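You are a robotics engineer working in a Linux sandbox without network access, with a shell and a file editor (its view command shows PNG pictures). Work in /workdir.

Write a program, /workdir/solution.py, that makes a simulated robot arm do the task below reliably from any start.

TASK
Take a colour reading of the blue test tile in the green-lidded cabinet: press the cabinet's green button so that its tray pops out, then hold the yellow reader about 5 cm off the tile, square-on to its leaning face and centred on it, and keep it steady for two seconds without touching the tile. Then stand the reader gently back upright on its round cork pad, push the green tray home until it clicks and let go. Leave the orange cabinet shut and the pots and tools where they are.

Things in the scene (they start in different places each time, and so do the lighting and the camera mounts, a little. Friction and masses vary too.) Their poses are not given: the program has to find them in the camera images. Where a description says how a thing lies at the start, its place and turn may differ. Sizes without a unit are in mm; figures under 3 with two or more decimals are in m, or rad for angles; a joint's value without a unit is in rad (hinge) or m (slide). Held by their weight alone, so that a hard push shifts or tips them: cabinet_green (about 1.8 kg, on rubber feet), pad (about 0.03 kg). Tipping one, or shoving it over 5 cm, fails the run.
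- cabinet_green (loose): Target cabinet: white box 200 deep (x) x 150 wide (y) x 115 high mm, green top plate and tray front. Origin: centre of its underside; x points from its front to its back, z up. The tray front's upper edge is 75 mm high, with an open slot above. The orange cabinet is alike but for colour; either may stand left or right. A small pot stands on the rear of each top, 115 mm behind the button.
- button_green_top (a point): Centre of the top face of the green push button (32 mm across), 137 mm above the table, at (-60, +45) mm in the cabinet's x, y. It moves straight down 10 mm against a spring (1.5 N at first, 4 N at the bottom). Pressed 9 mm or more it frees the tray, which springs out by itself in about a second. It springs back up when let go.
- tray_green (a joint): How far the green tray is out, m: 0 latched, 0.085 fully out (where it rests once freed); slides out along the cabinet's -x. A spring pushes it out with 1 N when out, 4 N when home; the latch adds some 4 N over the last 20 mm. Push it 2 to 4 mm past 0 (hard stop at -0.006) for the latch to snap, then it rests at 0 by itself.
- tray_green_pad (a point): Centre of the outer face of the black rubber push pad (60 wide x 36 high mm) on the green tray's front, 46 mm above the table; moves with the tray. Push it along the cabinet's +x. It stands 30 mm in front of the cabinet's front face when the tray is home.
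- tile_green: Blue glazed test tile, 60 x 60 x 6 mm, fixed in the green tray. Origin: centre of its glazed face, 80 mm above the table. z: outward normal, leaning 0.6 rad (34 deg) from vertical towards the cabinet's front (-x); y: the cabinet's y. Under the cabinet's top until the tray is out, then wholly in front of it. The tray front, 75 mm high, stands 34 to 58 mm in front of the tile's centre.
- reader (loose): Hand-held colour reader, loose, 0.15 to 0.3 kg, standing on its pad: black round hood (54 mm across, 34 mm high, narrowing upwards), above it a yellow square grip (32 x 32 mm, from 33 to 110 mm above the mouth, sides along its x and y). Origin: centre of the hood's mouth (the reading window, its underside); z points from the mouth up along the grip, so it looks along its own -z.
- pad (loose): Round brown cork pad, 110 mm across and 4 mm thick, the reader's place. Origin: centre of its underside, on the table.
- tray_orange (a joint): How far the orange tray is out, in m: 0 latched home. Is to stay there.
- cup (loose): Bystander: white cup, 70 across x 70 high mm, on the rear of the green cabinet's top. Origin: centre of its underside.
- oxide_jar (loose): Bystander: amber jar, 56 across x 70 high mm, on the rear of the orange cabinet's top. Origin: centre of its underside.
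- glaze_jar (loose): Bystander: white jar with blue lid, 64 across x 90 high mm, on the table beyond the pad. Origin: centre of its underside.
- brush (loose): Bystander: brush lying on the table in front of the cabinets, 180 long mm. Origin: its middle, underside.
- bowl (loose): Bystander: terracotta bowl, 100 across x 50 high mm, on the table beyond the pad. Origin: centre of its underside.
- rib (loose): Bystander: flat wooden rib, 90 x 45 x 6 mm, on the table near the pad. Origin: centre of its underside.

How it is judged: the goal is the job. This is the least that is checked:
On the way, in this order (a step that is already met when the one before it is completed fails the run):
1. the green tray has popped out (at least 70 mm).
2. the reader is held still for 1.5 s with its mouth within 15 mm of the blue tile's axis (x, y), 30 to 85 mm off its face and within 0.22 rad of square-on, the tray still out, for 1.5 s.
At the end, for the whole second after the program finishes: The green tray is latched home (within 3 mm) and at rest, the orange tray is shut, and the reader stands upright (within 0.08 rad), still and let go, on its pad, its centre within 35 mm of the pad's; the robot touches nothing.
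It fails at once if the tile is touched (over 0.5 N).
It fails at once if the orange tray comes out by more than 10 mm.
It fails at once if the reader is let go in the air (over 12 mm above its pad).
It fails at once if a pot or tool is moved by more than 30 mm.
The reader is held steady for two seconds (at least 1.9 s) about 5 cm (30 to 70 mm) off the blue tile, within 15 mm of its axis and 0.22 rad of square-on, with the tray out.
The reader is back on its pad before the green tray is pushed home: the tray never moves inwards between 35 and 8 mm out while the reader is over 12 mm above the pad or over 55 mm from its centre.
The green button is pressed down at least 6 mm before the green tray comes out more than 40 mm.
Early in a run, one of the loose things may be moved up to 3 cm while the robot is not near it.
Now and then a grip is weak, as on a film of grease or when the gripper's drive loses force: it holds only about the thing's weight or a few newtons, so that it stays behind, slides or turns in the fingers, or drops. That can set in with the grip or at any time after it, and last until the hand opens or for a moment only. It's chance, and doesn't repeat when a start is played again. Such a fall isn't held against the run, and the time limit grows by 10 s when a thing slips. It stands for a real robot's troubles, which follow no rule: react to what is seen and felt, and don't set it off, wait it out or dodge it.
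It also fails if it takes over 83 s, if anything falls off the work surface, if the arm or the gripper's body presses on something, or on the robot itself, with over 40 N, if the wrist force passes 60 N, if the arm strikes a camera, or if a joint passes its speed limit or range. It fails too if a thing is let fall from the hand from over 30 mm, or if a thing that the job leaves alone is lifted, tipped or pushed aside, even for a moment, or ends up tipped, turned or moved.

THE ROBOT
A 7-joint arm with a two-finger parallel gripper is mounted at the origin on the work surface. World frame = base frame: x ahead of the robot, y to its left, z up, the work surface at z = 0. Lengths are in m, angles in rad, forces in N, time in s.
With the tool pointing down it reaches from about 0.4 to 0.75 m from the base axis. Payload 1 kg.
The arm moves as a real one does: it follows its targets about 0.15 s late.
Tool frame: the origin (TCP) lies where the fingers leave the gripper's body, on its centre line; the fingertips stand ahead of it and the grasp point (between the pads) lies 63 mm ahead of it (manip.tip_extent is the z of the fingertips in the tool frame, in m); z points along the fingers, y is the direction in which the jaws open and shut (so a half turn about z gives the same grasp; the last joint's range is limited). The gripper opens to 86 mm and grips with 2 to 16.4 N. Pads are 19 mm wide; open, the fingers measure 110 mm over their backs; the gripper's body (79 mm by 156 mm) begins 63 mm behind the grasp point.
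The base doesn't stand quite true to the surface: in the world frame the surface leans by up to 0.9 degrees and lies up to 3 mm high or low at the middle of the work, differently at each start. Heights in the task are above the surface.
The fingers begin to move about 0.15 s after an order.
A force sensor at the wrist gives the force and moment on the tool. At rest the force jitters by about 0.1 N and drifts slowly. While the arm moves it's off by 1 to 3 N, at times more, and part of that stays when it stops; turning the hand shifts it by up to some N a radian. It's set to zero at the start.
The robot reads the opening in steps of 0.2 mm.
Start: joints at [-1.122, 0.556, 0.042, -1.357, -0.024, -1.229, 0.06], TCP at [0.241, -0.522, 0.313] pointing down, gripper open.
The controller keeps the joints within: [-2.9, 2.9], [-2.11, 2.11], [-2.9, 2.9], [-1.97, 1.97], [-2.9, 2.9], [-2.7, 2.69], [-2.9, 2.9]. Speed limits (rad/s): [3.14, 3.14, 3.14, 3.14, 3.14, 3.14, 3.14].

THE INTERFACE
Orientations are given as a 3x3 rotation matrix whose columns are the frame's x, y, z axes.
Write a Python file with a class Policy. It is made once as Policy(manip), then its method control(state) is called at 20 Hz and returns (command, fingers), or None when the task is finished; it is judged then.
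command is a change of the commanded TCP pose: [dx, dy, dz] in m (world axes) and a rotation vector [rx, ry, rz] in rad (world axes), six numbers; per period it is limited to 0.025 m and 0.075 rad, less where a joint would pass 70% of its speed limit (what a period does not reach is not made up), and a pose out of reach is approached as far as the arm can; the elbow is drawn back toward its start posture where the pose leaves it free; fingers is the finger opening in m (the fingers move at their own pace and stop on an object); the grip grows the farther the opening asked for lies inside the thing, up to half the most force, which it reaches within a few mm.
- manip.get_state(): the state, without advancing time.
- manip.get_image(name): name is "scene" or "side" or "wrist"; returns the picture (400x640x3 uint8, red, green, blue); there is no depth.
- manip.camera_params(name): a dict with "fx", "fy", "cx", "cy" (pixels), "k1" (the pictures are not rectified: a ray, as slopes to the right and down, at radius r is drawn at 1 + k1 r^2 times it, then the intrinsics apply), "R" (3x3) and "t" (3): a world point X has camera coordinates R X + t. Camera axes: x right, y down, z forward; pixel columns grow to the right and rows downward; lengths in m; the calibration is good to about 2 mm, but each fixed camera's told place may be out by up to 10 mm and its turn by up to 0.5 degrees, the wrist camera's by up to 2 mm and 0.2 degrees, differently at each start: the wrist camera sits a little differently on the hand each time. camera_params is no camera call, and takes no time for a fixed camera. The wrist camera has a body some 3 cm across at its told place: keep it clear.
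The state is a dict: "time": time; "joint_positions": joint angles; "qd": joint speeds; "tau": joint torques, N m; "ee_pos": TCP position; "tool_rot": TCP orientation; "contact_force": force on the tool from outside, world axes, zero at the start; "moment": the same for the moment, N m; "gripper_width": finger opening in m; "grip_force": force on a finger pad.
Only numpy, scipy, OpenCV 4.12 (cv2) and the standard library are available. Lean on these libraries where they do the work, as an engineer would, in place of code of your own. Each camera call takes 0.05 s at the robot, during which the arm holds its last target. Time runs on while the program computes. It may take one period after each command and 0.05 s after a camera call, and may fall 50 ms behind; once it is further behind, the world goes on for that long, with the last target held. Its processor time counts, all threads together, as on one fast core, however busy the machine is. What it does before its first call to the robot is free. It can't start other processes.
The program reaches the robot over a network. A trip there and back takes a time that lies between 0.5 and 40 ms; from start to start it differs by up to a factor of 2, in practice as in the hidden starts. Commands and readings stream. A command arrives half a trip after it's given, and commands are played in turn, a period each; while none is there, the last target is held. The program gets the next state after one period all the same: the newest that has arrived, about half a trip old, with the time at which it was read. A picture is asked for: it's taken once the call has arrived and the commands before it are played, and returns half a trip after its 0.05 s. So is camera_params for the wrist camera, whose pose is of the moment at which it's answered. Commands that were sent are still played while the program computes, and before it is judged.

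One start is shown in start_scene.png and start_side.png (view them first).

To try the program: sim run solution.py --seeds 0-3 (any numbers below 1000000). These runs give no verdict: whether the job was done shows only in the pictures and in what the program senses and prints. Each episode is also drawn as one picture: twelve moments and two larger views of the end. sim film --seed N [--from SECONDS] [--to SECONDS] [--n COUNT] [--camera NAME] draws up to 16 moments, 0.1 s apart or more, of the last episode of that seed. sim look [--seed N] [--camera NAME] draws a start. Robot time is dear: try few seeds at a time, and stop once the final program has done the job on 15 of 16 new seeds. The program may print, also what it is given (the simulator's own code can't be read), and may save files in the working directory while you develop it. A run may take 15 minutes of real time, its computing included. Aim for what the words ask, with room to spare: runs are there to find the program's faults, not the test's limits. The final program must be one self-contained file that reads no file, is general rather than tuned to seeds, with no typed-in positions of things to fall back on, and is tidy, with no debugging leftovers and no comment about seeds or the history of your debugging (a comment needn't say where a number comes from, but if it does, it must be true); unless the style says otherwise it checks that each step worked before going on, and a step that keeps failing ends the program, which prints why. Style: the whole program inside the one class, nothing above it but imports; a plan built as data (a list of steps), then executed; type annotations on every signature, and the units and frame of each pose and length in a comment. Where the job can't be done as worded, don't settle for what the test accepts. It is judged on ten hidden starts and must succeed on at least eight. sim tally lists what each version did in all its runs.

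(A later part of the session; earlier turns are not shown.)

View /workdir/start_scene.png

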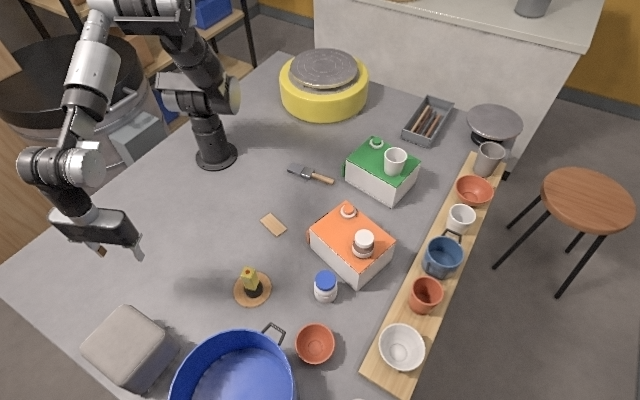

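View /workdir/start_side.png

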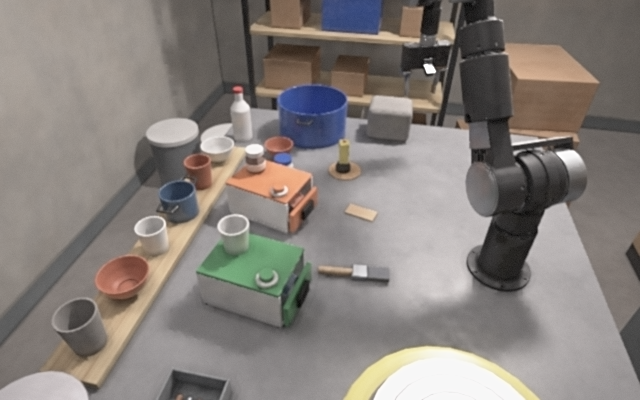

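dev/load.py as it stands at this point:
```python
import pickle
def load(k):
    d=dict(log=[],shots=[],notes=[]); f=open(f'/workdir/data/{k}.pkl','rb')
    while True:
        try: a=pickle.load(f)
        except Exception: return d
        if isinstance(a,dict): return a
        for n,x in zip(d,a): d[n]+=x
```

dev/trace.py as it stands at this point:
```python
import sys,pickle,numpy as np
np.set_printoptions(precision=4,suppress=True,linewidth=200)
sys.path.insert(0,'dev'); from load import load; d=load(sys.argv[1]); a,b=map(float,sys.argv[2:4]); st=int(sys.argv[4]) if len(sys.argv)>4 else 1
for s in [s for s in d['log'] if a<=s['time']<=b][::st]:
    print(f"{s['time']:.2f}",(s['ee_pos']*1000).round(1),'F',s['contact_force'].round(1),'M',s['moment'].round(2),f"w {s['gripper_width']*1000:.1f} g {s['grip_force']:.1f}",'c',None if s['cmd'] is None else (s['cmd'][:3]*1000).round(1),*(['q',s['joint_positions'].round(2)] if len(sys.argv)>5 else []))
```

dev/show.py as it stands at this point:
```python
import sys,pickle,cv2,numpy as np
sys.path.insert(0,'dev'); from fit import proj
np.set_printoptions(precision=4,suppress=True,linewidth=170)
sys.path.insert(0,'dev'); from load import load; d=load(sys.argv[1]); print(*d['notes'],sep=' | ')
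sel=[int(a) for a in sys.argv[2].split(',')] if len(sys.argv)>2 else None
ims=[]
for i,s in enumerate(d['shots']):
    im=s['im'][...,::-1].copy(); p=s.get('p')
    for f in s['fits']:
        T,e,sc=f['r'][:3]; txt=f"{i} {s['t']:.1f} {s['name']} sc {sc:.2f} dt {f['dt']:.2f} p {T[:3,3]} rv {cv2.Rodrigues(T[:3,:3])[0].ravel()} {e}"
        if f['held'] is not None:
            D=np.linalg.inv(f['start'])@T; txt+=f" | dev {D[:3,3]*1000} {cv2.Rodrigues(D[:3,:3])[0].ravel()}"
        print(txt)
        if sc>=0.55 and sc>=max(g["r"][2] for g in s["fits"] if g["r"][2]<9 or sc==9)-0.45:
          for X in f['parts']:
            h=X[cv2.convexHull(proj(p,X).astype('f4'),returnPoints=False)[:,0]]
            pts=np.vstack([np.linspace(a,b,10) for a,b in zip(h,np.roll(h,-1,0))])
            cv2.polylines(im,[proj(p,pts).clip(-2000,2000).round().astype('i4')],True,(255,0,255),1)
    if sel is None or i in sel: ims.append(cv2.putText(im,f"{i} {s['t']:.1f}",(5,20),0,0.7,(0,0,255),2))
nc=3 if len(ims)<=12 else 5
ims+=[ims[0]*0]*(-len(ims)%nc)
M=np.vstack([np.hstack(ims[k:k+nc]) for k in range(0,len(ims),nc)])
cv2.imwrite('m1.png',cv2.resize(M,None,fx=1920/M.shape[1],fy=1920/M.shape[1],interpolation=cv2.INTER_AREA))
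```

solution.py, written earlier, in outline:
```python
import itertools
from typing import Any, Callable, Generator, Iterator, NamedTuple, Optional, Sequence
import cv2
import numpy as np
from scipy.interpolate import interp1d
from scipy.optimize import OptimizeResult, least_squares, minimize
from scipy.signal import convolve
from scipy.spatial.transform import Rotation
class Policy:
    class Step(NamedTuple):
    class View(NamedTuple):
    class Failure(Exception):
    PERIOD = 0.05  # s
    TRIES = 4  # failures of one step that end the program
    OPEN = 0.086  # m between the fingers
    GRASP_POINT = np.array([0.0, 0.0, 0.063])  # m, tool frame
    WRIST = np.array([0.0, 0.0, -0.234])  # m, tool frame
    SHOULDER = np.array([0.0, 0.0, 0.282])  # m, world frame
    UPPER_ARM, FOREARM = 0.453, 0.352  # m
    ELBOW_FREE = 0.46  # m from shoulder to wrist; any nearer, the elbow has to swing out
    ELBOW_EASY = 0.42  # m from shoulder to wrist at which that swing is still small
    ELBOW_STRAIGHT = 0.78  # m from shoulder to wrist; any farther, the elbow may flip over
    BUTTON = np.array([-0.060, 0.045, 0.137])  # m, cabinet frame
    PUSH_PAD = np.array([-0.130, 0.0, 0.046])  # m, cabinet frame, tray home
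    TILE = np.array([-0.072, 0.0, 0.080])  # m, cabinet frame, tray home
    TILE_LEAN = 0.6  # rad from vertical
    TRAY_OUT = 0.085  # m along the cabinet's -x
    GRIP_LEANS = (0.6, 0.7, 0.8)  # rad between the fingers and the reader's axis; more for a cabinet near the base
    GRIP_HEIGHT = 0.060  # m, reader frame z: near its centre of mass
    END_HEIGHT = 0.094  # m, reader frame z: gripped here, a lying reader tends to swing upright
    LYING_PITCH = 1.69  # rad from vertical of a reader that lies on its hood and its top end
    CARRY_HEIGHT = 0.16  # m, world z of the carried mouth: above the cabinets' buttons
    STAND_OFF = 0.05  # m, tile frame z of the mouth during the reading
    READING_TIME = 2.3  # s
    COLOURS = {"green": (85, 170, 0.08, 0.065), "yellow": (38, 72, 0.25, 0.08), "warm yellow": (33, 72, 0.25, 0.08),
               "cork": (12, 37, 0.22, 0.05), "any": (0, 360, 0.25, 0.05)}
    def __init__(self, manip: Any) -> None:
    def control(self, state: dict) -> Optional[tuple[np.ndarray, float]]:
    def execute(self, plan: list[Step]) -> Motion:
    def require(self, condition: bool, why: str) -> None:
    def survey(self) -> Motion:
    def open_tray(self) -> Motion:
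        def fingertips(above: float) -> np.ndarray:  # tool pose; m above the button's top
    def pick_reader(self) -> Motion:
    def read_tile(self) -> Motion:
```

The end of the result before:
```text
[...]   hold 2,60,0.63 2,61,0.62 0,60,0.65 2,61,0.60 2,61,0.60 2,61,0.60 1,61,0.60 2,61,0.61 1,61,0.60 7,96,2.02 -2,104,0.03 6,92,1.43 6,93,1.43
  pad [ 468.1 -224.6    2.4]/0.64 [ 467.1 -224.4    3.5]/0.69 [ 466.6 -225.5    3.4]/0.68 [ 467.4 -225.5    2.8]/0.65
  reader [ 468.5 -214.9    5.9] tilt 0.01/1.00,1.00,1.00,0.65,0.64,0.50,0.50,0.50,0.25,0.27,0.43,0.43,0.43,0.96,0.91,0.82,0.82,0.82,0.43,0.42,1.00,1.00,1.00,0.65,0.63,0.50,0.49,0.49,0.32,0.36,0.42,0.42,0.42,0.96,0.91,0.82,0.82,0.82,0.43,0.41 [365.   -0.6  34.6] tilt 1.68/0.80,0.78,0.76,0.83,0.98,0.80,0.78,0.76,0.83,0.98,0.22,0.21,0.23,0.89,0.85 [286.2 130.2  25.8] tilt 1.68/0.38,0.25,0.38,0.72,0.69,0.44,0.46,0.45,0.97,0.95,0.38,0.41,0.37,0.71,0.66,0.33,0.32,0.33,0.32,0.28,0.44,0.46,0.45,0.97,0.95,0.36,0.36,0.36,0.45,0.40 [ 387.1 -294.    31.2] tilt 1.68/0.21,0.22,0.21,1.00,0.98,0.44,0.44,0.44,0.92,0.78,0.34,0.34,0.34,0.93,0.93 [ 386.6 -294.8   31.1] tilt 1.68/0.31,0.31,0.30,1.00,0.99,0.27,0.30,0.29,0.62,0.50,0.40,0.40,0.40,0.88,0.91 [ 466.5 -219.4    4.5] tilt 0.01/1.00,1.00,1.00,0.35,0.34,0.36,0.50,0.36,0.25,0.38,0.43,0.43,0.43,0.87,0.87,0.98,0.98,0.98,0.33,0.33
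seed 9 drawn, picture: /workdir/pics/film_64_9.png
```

```bash
cd /workdir && python3 - <<'E'
import sys; sys.path.insert(0,'dev')
from load import load
for k in ('h_3776','h_0','h_3664'):
    print(k,[(i,round(s['t'],1),s['name'][0]) for i,s in enumerate(load(k)['shots']) if s['t']>20])
E
sim film --seed 11 --from 18 --to 24 --n 8; python3 dev/trace.py h_3664 20.5 23 3 q; python3 dev/trace.py h_3776 33 43 6
```

```text
h_3776 [(10, 20.6, 'w'), (11, 21.0, 'w'), (12, 21.4, 'w'), (13, 21.8, 'w'), (14, 22.7, 's'), (15, 22.7, 's'), (16, 23.7, 'w'), (17, 29.8, 'w'), (18, 34.3, 'w'), (19, 42.6, 'w'), (20, 43.6, 'w'), (21, 44.2, 's'), (22, 44.2, 's'), (23, 45.1, 'w'), (24, 51.9, 'w'), (25, 56.2, 'w'), (26, 62.1, 'w'), (27, 68.1, 'w'), (28, 69.2, 'w'), (29, 73.4, 'w'), (30, 75.4, 'w'), (31, 75.8, 'w'), (32, 76.3, 'w'), (33, 76.7, 'w'), (34, 77.2, 'w'), (35, 77.6, 'w'), (36, 80.9, 'w'), (37, 86.3, 'w'), (38, 88.0, 'w')]
h_0 [(10, 20.4, 'w'), (11, 20.9, 'w'), (12, 21.3, 'w'), (13, 21.7, 'w'), (14, 22.1, 'w'), (15, 22.6, 'w'), (16, 24.9, 's'), (17, 24.9, 's'), (18, 26.5, 'w'), (19, 28.1, 'w'), (20, 35.1, 'w'), (21, 40.4, 'w'), (22, 48.3, 'w'), (23, 48.9, 's'), (24, 48.9, 's'), (25, 49.8, 'w'), (26, 56.9, 'w'), (27, 61.7, 'w'), (28, 67.5, 'w'), (29, 69.2, 'w'), (30, 77.6, 'w')]
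h_3664 [(11, 21.5, 'w'), (12, 22.9, 's'), (13, 22.9, 's'), (14, 23.3, 's'), (15, 23.3, 's'), (16, 23.7, 's'), (17, 23.7, 's')]
picture: /workdir/pics/part_5_11.png
20.51 [ 519.4 -146.3  272.5] F [1.3 1.1 0.9] M [ 0.15 -0.14 -0.  ] w 85.5 g 0.0 c [ 5.6 -2.7 -0.2] q [ 0.17  0.81 -0.56 -1.31  0.1  -1.27 -0.77]
20.66 [ 536.  -154.6  271.8] F [1.5 0.4 0.9] M [ 0.12 -0.11  0.  ] w 85.5 g 0.0 c [ 5.6 -2.8 -0.2] q [ 0.11  0.82 -0.53 -1.24  0.15 -1.3  -0.65]
20.81 [ 552.6 -163.   271.1] F [0.9 0.4 0.8] M [ 0.08 -0.09  0.  ] w 85.5 g 0.0 c [ 5.5 -2.9 -0.2] q [ 0.06  0.82 -0.5  -1.19  0.2  -1.31 -0.52]
20.96 [ 568.6 -171.4  270.5] F [0.4 0.3 1.2] M [ 0.04 -0.07  0.01] w 85.5 g 0.0 c [ 4.3 -2.3 -0.2] q [ 0.    0.83 -0.47 -1.15  0.25 -1.31 -0.39]
21.11 [ 583.4 -179.9  269.8] F [0.9 0.  1. ] M [ 0.   -0.05 -0.  ] w 85.5 g 0.0 c [ 1.2 -0.6 -0. ] q [-0.04  0.84 -0.45 -1.11  0.29 -1.3  -0.27]
21.26 [ 592.7 -185.7  268.8] F [ 1.8 -0.2  1.7] M [-0.02 -0.03 -0.01] w 85.5 g 0.0 c [0. 0. 0.] q [-0.07  0.84 -0.42 -1.1   0.31 -1.29 -0.19]
21.41 [ 597.2 -184.9  264.2] F [ 1.2 -0.2  1. ] M [-0.01 -0.03  0.  ] w 85.5 g 0.0 c [0. 0. 0.] q [-0.08  0.84 -0.39 -1.1   0.3  -1.28 -0.16]
21.89 [ 599.9 -183.9  266.2] F [0.6 0.1 1. ] M [-0.01  0.   -0.  ] w 85.5 g 0.0 c [ 1.  -0.  -1.3] q [-0.1   0.82 -0.35 -1.11  0.27 -1.26 -0.13]
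22.04 [ 600.6 -183.9  265.3] F [ 0.8 -0.   1.5] M [-0.01 -0.03  0.01] w 83.5 g 0.0 c [ 7.1 -0.2 -8.7] q [-0.11  0.82 -0.34 -1.11  0.26 -1.26 -0.12]
22.19 [ 609.4 -184.9  260.2] F [ 0.3 -0.8  2.9] M [-0.03  0.01 -0.  ] w 70.9 g 0.0 c [ 10.6  -0.2 -12.9] q [-0.13  0.84 -0.3  -1.06  0.23 -1.31 -0.1 ]
22.34 [ 635.5 -184.5  229.2] F [0.7 0.6 0.5] M [-0.02 -0.07  0.  ] w 70.0 g 0.0 c [ 4.8 -0.  -5.8] q [-0.16  0.96 -0.23 -0.9   0.19 -1.42 -0.06]
22.49 [ 659.4 -184.8  193.4] F [ 2.2 -0.5 -1. ] M [-0.05 -0.2   0.  ] w 70.0 g 0.0 c [ 0.2  0.  -0.3] q [-0.2   1.09 -0.15 -0.72  0.13 -1.55 -0.03]
22.64 [ 664.9 -185.8  188.4] F [-6.1  1.5 17.2] M [1.17 1.81 0.34] w 70.0 g 8.2 c [0. 0. 0.] q [-0.21  1.13 -0.1  -0.63  0.1  -1.64 -0.02]
22.79 [ 665.6 -185.9  188.3] F [-7.6  2.  18.6] M [1.27 2.09 0.39] w 70.0 g 8.8 c [0. 0. 0.] q [-0.22  1.14 -0.08 -0.62  0.08 -1.66 -0.01]
22.94 [ 665.9 -186.   188.1] F [-8.2  2.3 23. ] M [1.54 2.36 0.4 ] w 70.0 g 11.0 c [0. 0. 0.] q [-0.22  1.14 -0.06 -0.62  0.06 -1.66 -0.01]
33.03 [ 491.3 -233.6  271.8] F [-0.5  1.7 -1. ] M [-0.7   0.59 -0.02] w 31.9 g 8.2 c [ 2.3 -9.8 -0.5]
33.33 [ 505.7 -292.   265.9] F [ 0.7  1.9 -2.3] M [-0.48  0.8  -0.02] w 31.9 g 8.2 c [ 1.2 -8.3 -2.9]
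33.63 [ 513.2 -339.6  252.8] F [ 1.2  0.5 -0.8] M [-0.27  0.79 -0.13] w 31.9 g 8.2 c [  0.   -0.  -12.4]
33.93 [ 513.5 -345.6  184.6] F [ 1.   0.2 -1.9] M [-0.27  1.   -0.02] w 31.9 g 8.2 c [ 0.   0.  -2.7]
34.23 [ 515.3 -346.   158.3] F [ 0.8  0.9 -1.4] M [-0.26  0.97 -0.05] w 31.9 g 8.2 c [0. 0. 0.]
34.76 [ 514.8 -344.7  155.5] F [ 0.9  0.8 -1.5] M [-0.24  0.93 -0.  ] w 31.9 g 8.2 c [-0.1  0.1 -2.7]
35.06 [ 513.9 -344.   140.6] F [ 0.4  1.6 -1.4] M [-0.24  0.93 -0.02] w 31.9 g 8.2 c [-0.1  0.2 -4.5]
35.36 [ 513.8 -341.5  118.8] F [-0.5  1.4  4.5] M [ 0.19 -0.03  0.14] w 31.9 g 8.2 c [-0.   0.  -0.4]
35.66 [ 516.9 -340.8  116.5] F [1.1 3.2 9.3] M [ 0.49 -0.8   0.29] w 31.9 g 8.2 c [0. 0. 0.]
35.96 [ 517.6 -342.6  116.1] F [ 1.9  4.3 10.9] M [ 0.71 -1.22  0.39] w 32.4 g 8.4 c [0. 0. 0.]
36.26 [ 517.7 -344.7  115.7] F [ 2.8  4.3 14.1] M [ 0.85 -1.75  0.34] w 32.6 g 8.5 c [-0.7 -0.  -0.7]
36.56 [ 516.4 -345.3  114.2] F [ 3.6  2.9 15.7] M [ 0.83 -2.21  0.17] w 32.8 g 8.3 c [0. 0. 0.]
36.86 [ 515.9 -345.1  113.9] F [ 3.9  3.5 17.3] M [ 0.93 -2.45  0.22] w 32.8 g 8.3 c [-0.   0.  -0.5]
37.16 [ 515.6 -345.5  113. ] F [ 3.9  3.8 16.5] M [ 0.87 -2.26  0.26] w 32.8 g 8.4 c [-0.   0.  -0.5]
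37.46 [ 515.3 -346.   110.3] F [ 3.4  3.4 17.3] M [ 0.89 -2.34  0.23] w 33.1 g 8.3 c [-0.   0.  -0.5]
37.76 [ 515.1 -346.2  107.2] F [ 2.8  3.  16.4] M [ 0.89 -2.31  0.22] w 33.1 g 8.4 c [-0.   0.  -0.5]
38.06 [ 514.9 -346.   104.1] F [ 2.6  3.2 15.6] M [ 0.9  -2.25  0.24] w 33.1 g 8.4 c [-0.   0.  -0.5]
38.36 [ 514.6 -345.7  101.2] F [ 3.   3.8 16.8] M [ 0.89 -2.25  0.27] w 33.1 g 8.4 c [-0.   0.  -0.5]
38.66 [ 514.4 -345.3   98.2] F [ 3.2  4.1 16.9] M [ 0.93 -2.27  0.35] w 33.1 g 8.4 c [0. 0. 0.]
38.96 [ 514.2 -345.    97.2] F [ 3.   3.9 17. ] M [ 0.92 -2.24  0.35] w 33.1 g 8.4 c [0. 0. 0.]
39.26 [ 506.3 -346.3   83.4] F [0.8 1.7 1.4] M [-0.13  0.56  0.05] w 78.1 g 0.0 c [-1.6 -0.5  0.4]
39.56 [ 490.5 -346.3   85. ] F [ 1.4  1.8 -1.3] M [-0.14  0.64  0.04] w 85.5 g 0.0 c [-9.2 -2.3 11.8]
39.86 [ 442.3 -364.   148.8] F [ 1.   1.1 -0.4] M [-0.15  0.63 -0.02] w 85.5 g 0.0 c [ 0.5  0.1 16.1]
40.16 [ 440.1 -361.8  237.1] F [0.1 1.2 0.3] M [-0.16  0.53 -0.02] w 85.5 g 0.0 c [2.8 0.4 0.6]
40.46 [ 451.8 -360.6  249.7] F [-0.2  0.2 -0. ] M [-0.28  0.54 -0.02] w 85.5 g 0.0 c [2.8 0.5 0.5]
40.76 [ 468.4 -357.4  256.2] F [-0.5  0.7  0.1] M [-0.34  0.41 -0.01] w 85.5 g 0.0 c [2.8 0.6 0.5]
41.06 [ 484.9 -353.8  258.9] F [0.3 0.9 0.2] M [-0.37  0.29 -0.02] w 85.5 g 0.0 c [2.9 0.7 0.5]
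41.36 [ 501.7 -349.9  261.4] F [-1.1  0.7  0. ] M [-0.33  0.17 -0.02] w 85.5 g 0.0 c [2.9 0.8 0.5]
41.66 [ 519.5 -344.5  263.8] F [-0.7  0.1 -0.1] M [-0.27  0.07 -0.01] w 85.5 g 0.0 c [2.9 0.9 0.5]
41.96 [ 537.3 -337.2  261.3] F [-0.3 -0.1 -0.9] M [-0.12  0.02 -0.  ] w 85.5 g 0.0 c [2.6 0.9 0.4]
42.26 [ 554.7 -331.6  266. ] F [-0.3  0.1 -0.4] M [ 0.01 -0.04  0.  ] w 85.5 g 0.0 c [0.1 0.  0. ]
42.56 [ 558.3 -332.4  267.7] F [-0.4 -0.1  0.2] M [ 0.02 -0.03  0.  ] w 85.5 g 0.0 c [ 0.4 -0.   0. ]
```

```bash
cd /workdir && python3 dev/show.py h_3776 16,17,18,19,24,25 >/dev/null; cp m1.png m2.png; python3 dev/show.py h_0 18,19,20,21,22,26 > /dev/null
```

View /workdir/m2.png

View /workdir/m1.png

View /workdir/pics/part_5_11.png

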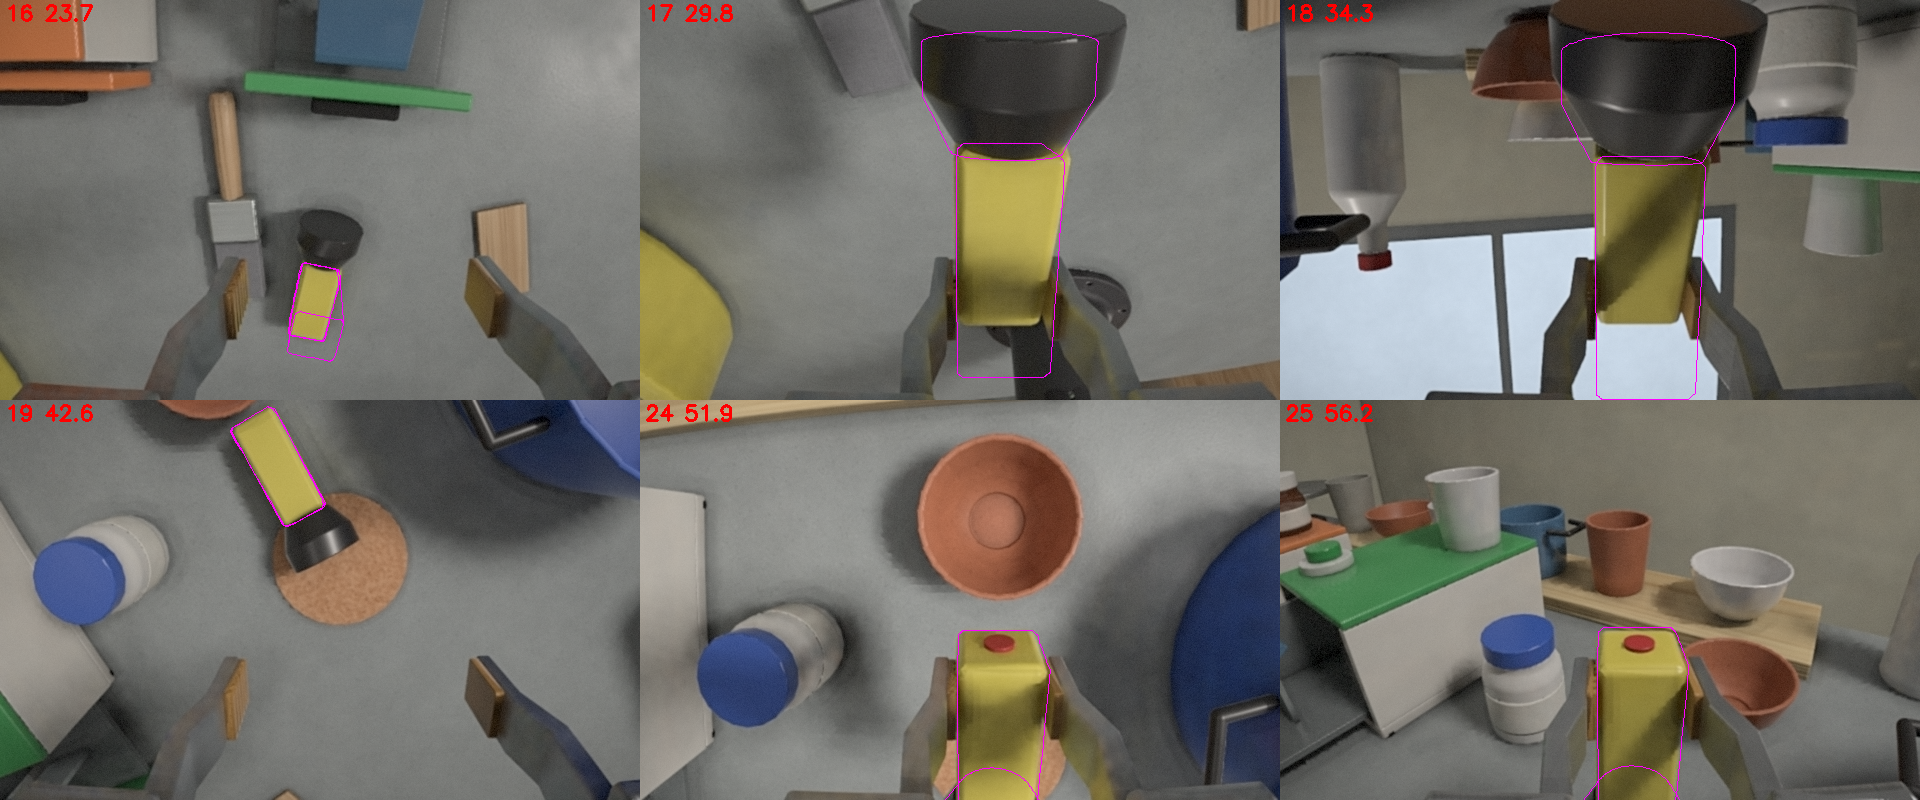

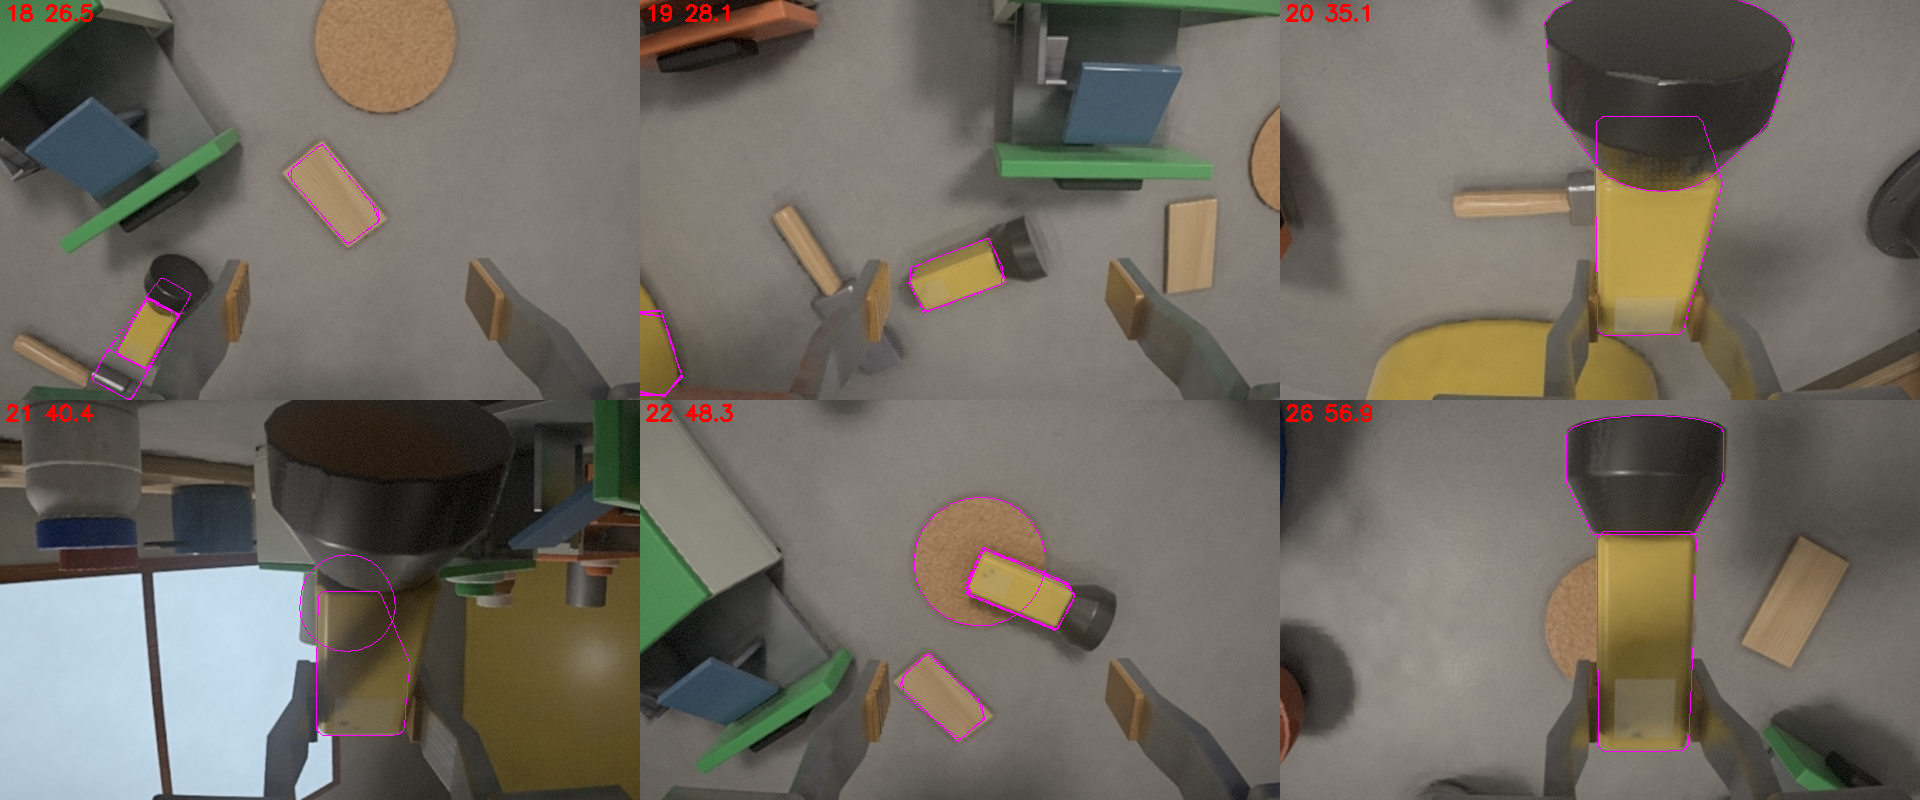

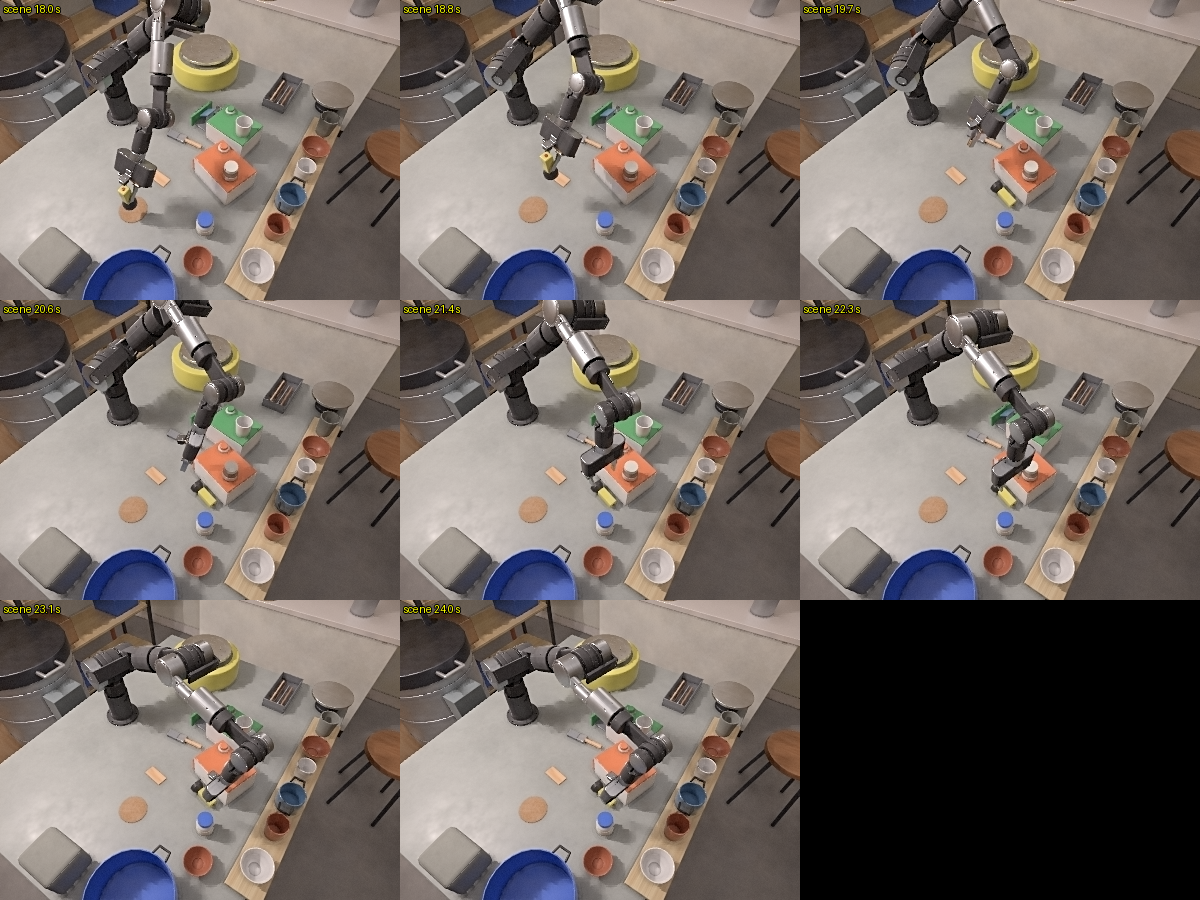

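```bash
cd /workdir && cat dev/trk.py dev/trk2.py; python3 - <<'E'
import sys; sys.path.insert(0,'.'); sys.path.insert(0,'dev')
from solution import Policy as P
from load import load
import glob,numpy as np
p=P(None)
for f in sorted(glob.glob('data/[dgh]_*.pkl')):
    k=f[5:-4]
    for i,s in enumerate(load(k)['shots']):
        for g in s['fits']:
            if g['r'][2]==9:
                a=p.grip_numbers(g['h0'])*[1e3,1e3,1e3,1]
                if abs(a[3]-.6)>.25 or abs(g['r'][1][3]-.6)>.2 or abs(g['r'][1][2]-61)>8: print(k,i,a.round(2),g['r'][1].round(2),round(s['state']['gripper_width'],3))
E
```

```text
import sys,pickle,cv2,numpy as np,time
sys.path.insert(0,'.'); sys.path.insert(0,'dev')
from solution import Policy as P
from load import load
from fit import proj
np.set_printoptions(precision=3,suppress=True,linewidth=170)
class M:
    tip_extent=0.0749
    def get_image(s,n): return s.s['im']
    def camera_params(s,n): return s.s['p']
m=M(); p=P(m); ims=[]
def par(p,h):
    l=np.linalg.inv(h)@p.pose((0,0,.063))@np.diag([1.,-1,-1,1]); return np.r_[l[:3,3]*1000,np.arctan2(l[0,2],l[2,2])]
for key,idx in (('lab_9456',[5,6,7,8,9,10,11,12,13,14,16,18,20]),('lab_3648',[5,6,7,8,9,10,11,12,13,14,16,18,20]),('b_3352',[7,8,9,10,12,13]),('a_3352',[8,10,13,19])):
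    d=load(key)
    for i in idx:
        m.s=s=d['shots'][i]; v=p.look('wrist'); p.state=s['state']
        p.mount=d['shots'][5].get('mount',np.linalg.inv(p.tool())@v.pose)
        h0=np.linalg.inv(p.aim(np.eye(4),(0,0,.062),-.6,.063))
        t=time.process_time(); h=p.track(v,h0)
        print(key,i,p.grip_numbers(h)*[1e3,1e3,1e3,1],f'{time.process_time()-t:.2f}s',p.grip_numbers(s['truth'])*[1e3,1e3,1e3,1] if 'truth' in s else '')
        im=s['im'][...,::-1].copy(); T=v.pose@np.linalg.inv(p.mount)@h
        for X in (p.grip,p.hood): cv2.polylines(im,[cv2.convexHull(proj(s['p'],p.apply(T,X)).round().astype('i4'))],True,(255,0,255),1)
        ims.append(im[:,250:463])
cv2.imwrite('m1.png',np.vstack([np.hstack(ims[k:k+9]) for k in range(0,36,9)]))
import sys,cv2,numpy as np,time
sys.path.insert(0,'.'); sys.path.insert(0,'dev')
from solution import Policy as P
from load import load
from fit import proj
np.set_printoptions(precision=2,suppress=True,linewidth=170)
class M:
    tip_extent=0.0749
    def get_image(s,n): return s.s['im']
    def camera_params(s,n): return s.s['p']
m=M(); p=P(m); ims=[]
for key,idx,l0 in (('d_3648',[16,17],1.85),('d_3664',[13,14],-1.7),('d_4672',[16,17],2.15),('d_4672',[24,25],-1.55)):
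    d=load(key)
    for i in idx:
        m.s=s=d['shots'][i]; v=p.look('wrist'); p.mount=s['mount']
        h0=np.linalg.inv(p.aim(np.eye(4),(0.005*np.sign(l0),0,.094),-l0,.063)); h=p.track(v,h0)
        print(key,i,p.grip_numbers(h)*[1e3,1e3,1e3,1])
        im=s['im'][...,::-1].copy(); T=v.pose@np.linalg.inv(p.mount)@h
        for X in (p.grip,p.hood): cv2.polylines(im,[cv2.convexHull(proj(s['p'],p.apply(T,X)).round().astype('i4'))],True,(255,0,255),1)
        ims.append(im[:,240:480])
cv2.imwrite('m1.png',np.hstack(ims))
d_3648 15 [ 5.    0.   94.    1.85] [-3.000e-02 -2.130e+00  9.642e+01  1.830e+00] 0.032
d_3648 16 [-3.000e-02 -2.130e+00  9.642e+01  1.830e+00] [ 3.24 -1.87 97.42  1.03] 0.032
d_3648 17 [ 3.24 -1.87 97.42  1.03] [ 2.34 -2.   97.76  1.02] 0.032
d_3664 12 [-5.   0.  94.  -1.7] [ 3.52 -0.19 39.72 -0.15] 0.032
d_3664 13 [ 3.52 -0.19 39.72 -0.15] [ 2.67 -0.06 37.33 -0.14] 0.032
d_3664 14 [ 3.52 -0.19 39.72 -0.15] [ 1.31 -0.08 38.76 -0.12] 0.032
d_4672 15 [ 5.    0.   94.    2.15] [ 0.32 -4.1  99.03  2.53] 0.033
d_4672 16 [ 0.32 -4.1  99.03  2.53] [-0.37 -4.48 89.88  2.51] 0.032
d_4672 17 [-0.37 -4.48 89.88  2.51] [-0.33 -4.63 93.88  2.51] 0.032
d_4672 23 [-5.    0.   94.   -1.55] [-2.600e+00  6.000e-02  9.334e+01 -1.580e+00] 0.032
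d_4672 24 [-2.600e+00  6.000e-02  9.334e+01 -1.580e+00] [ 0.69 -0.5  99.79 -1.64] 0.032
d_4672 25 [-2.600e+00  6.000e-02  9.334e+01 -1.580e+00] [-5.230e+00  2.000e-02  9.414e+01 -1.580e+00] 0.032
g_0 8 [ 1.   -0.71 60.35  0.61] [-2.55 -0.61 72.26  0.59] 0.032
g_2656 13 [ 3.02 -0.38 61.34  0.61] [-0.27 -0.48 79.81  0.85] 0.034
g_2656 17 [ 8.    0.   94.    2.15] [  0.52  -0.5  102.24   1.32] 0.032
g_2656 18 [  0.52  -0.5  102.24   1.32] [  2.52  -0.38 101.97   1.33] 0.032
g_3776 12 [ 0.86 -1.31 61.24  0.59] [-2.04  0.6  94.01  0.57] 0.036
g_3776 16 [-8.    0.   94.   -1.25] [ -8.09  -1.49 121.79  -0.95] 0.032
g_3776 17 [ -8.09  -1.49 121.79  -0.95] [ -7.25  -1.2  127.71  -0.91] 0.032
g_3776 22 [ 8.   0.  94.   1.1] [ 1.12 -1.41 97.23  0.89] 0.032
g_3776 23 [ 1.12 -1.41 97.23  0.89] [ 2.1  -1.53 97.28  0.91] 0.032
g_9456 12 [ 8.    0.   94.    1.85] [ 1.47 -3.13 95.79  1.45] 0.032
g_9456 13 [ 1.47 -3.13 95.79  1.45] [ 5.26 -2.98 94.56  1.45] 0.032
h_0 20 [ 8.    0.   94.    2.15] [ 6.63 -0.87 96.06  2.02] 0.032
h_0 21 [ 8.    0.   94.    2.15] [-1.6700e+00 -1.1900e+00  1.0376e+02  3.0000e-02] 0.032
h_0 26 [ 8.    0.   94.    1.55] [ 5.96 -0.7  92.2   1.43] 0.032
h_0 27 [ 8.    0.   94.    1.55] [ 6.36 -0.92 92.53  1.43] 0.032
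h_3776 13 [ 0.74 -1.33 61.66  0.59] [-5.1   2.67 92.04  0.59] 0.036
h_3776 17 [ 8.    0.   94.    2.15] [-1.98 -1.05 86.9   1.52] 0.032
h_3776 18 [-1.98 -1.05 86.9   1.52] [-9.22 -1.23 83.43  1.41] 0.032
h_3776 24 [-8.    0.   94.   -1.85] [-10.35  -0.96  95.06  -1.51] 0.032
h_3776 25 [-10.35  -0.96  95.06  -1.51] [-12.8   -1.    94.94  -1.53] 0.032
h_4672 12 [-8.   0.  94.  -1.1] [-11.49   0.14  97.85  -1.1 ] 0.032
h_4672 13 [-8.   0.  94.  -1.1] [-10.73  -0.25  96.78  -1.09] 0.032
```

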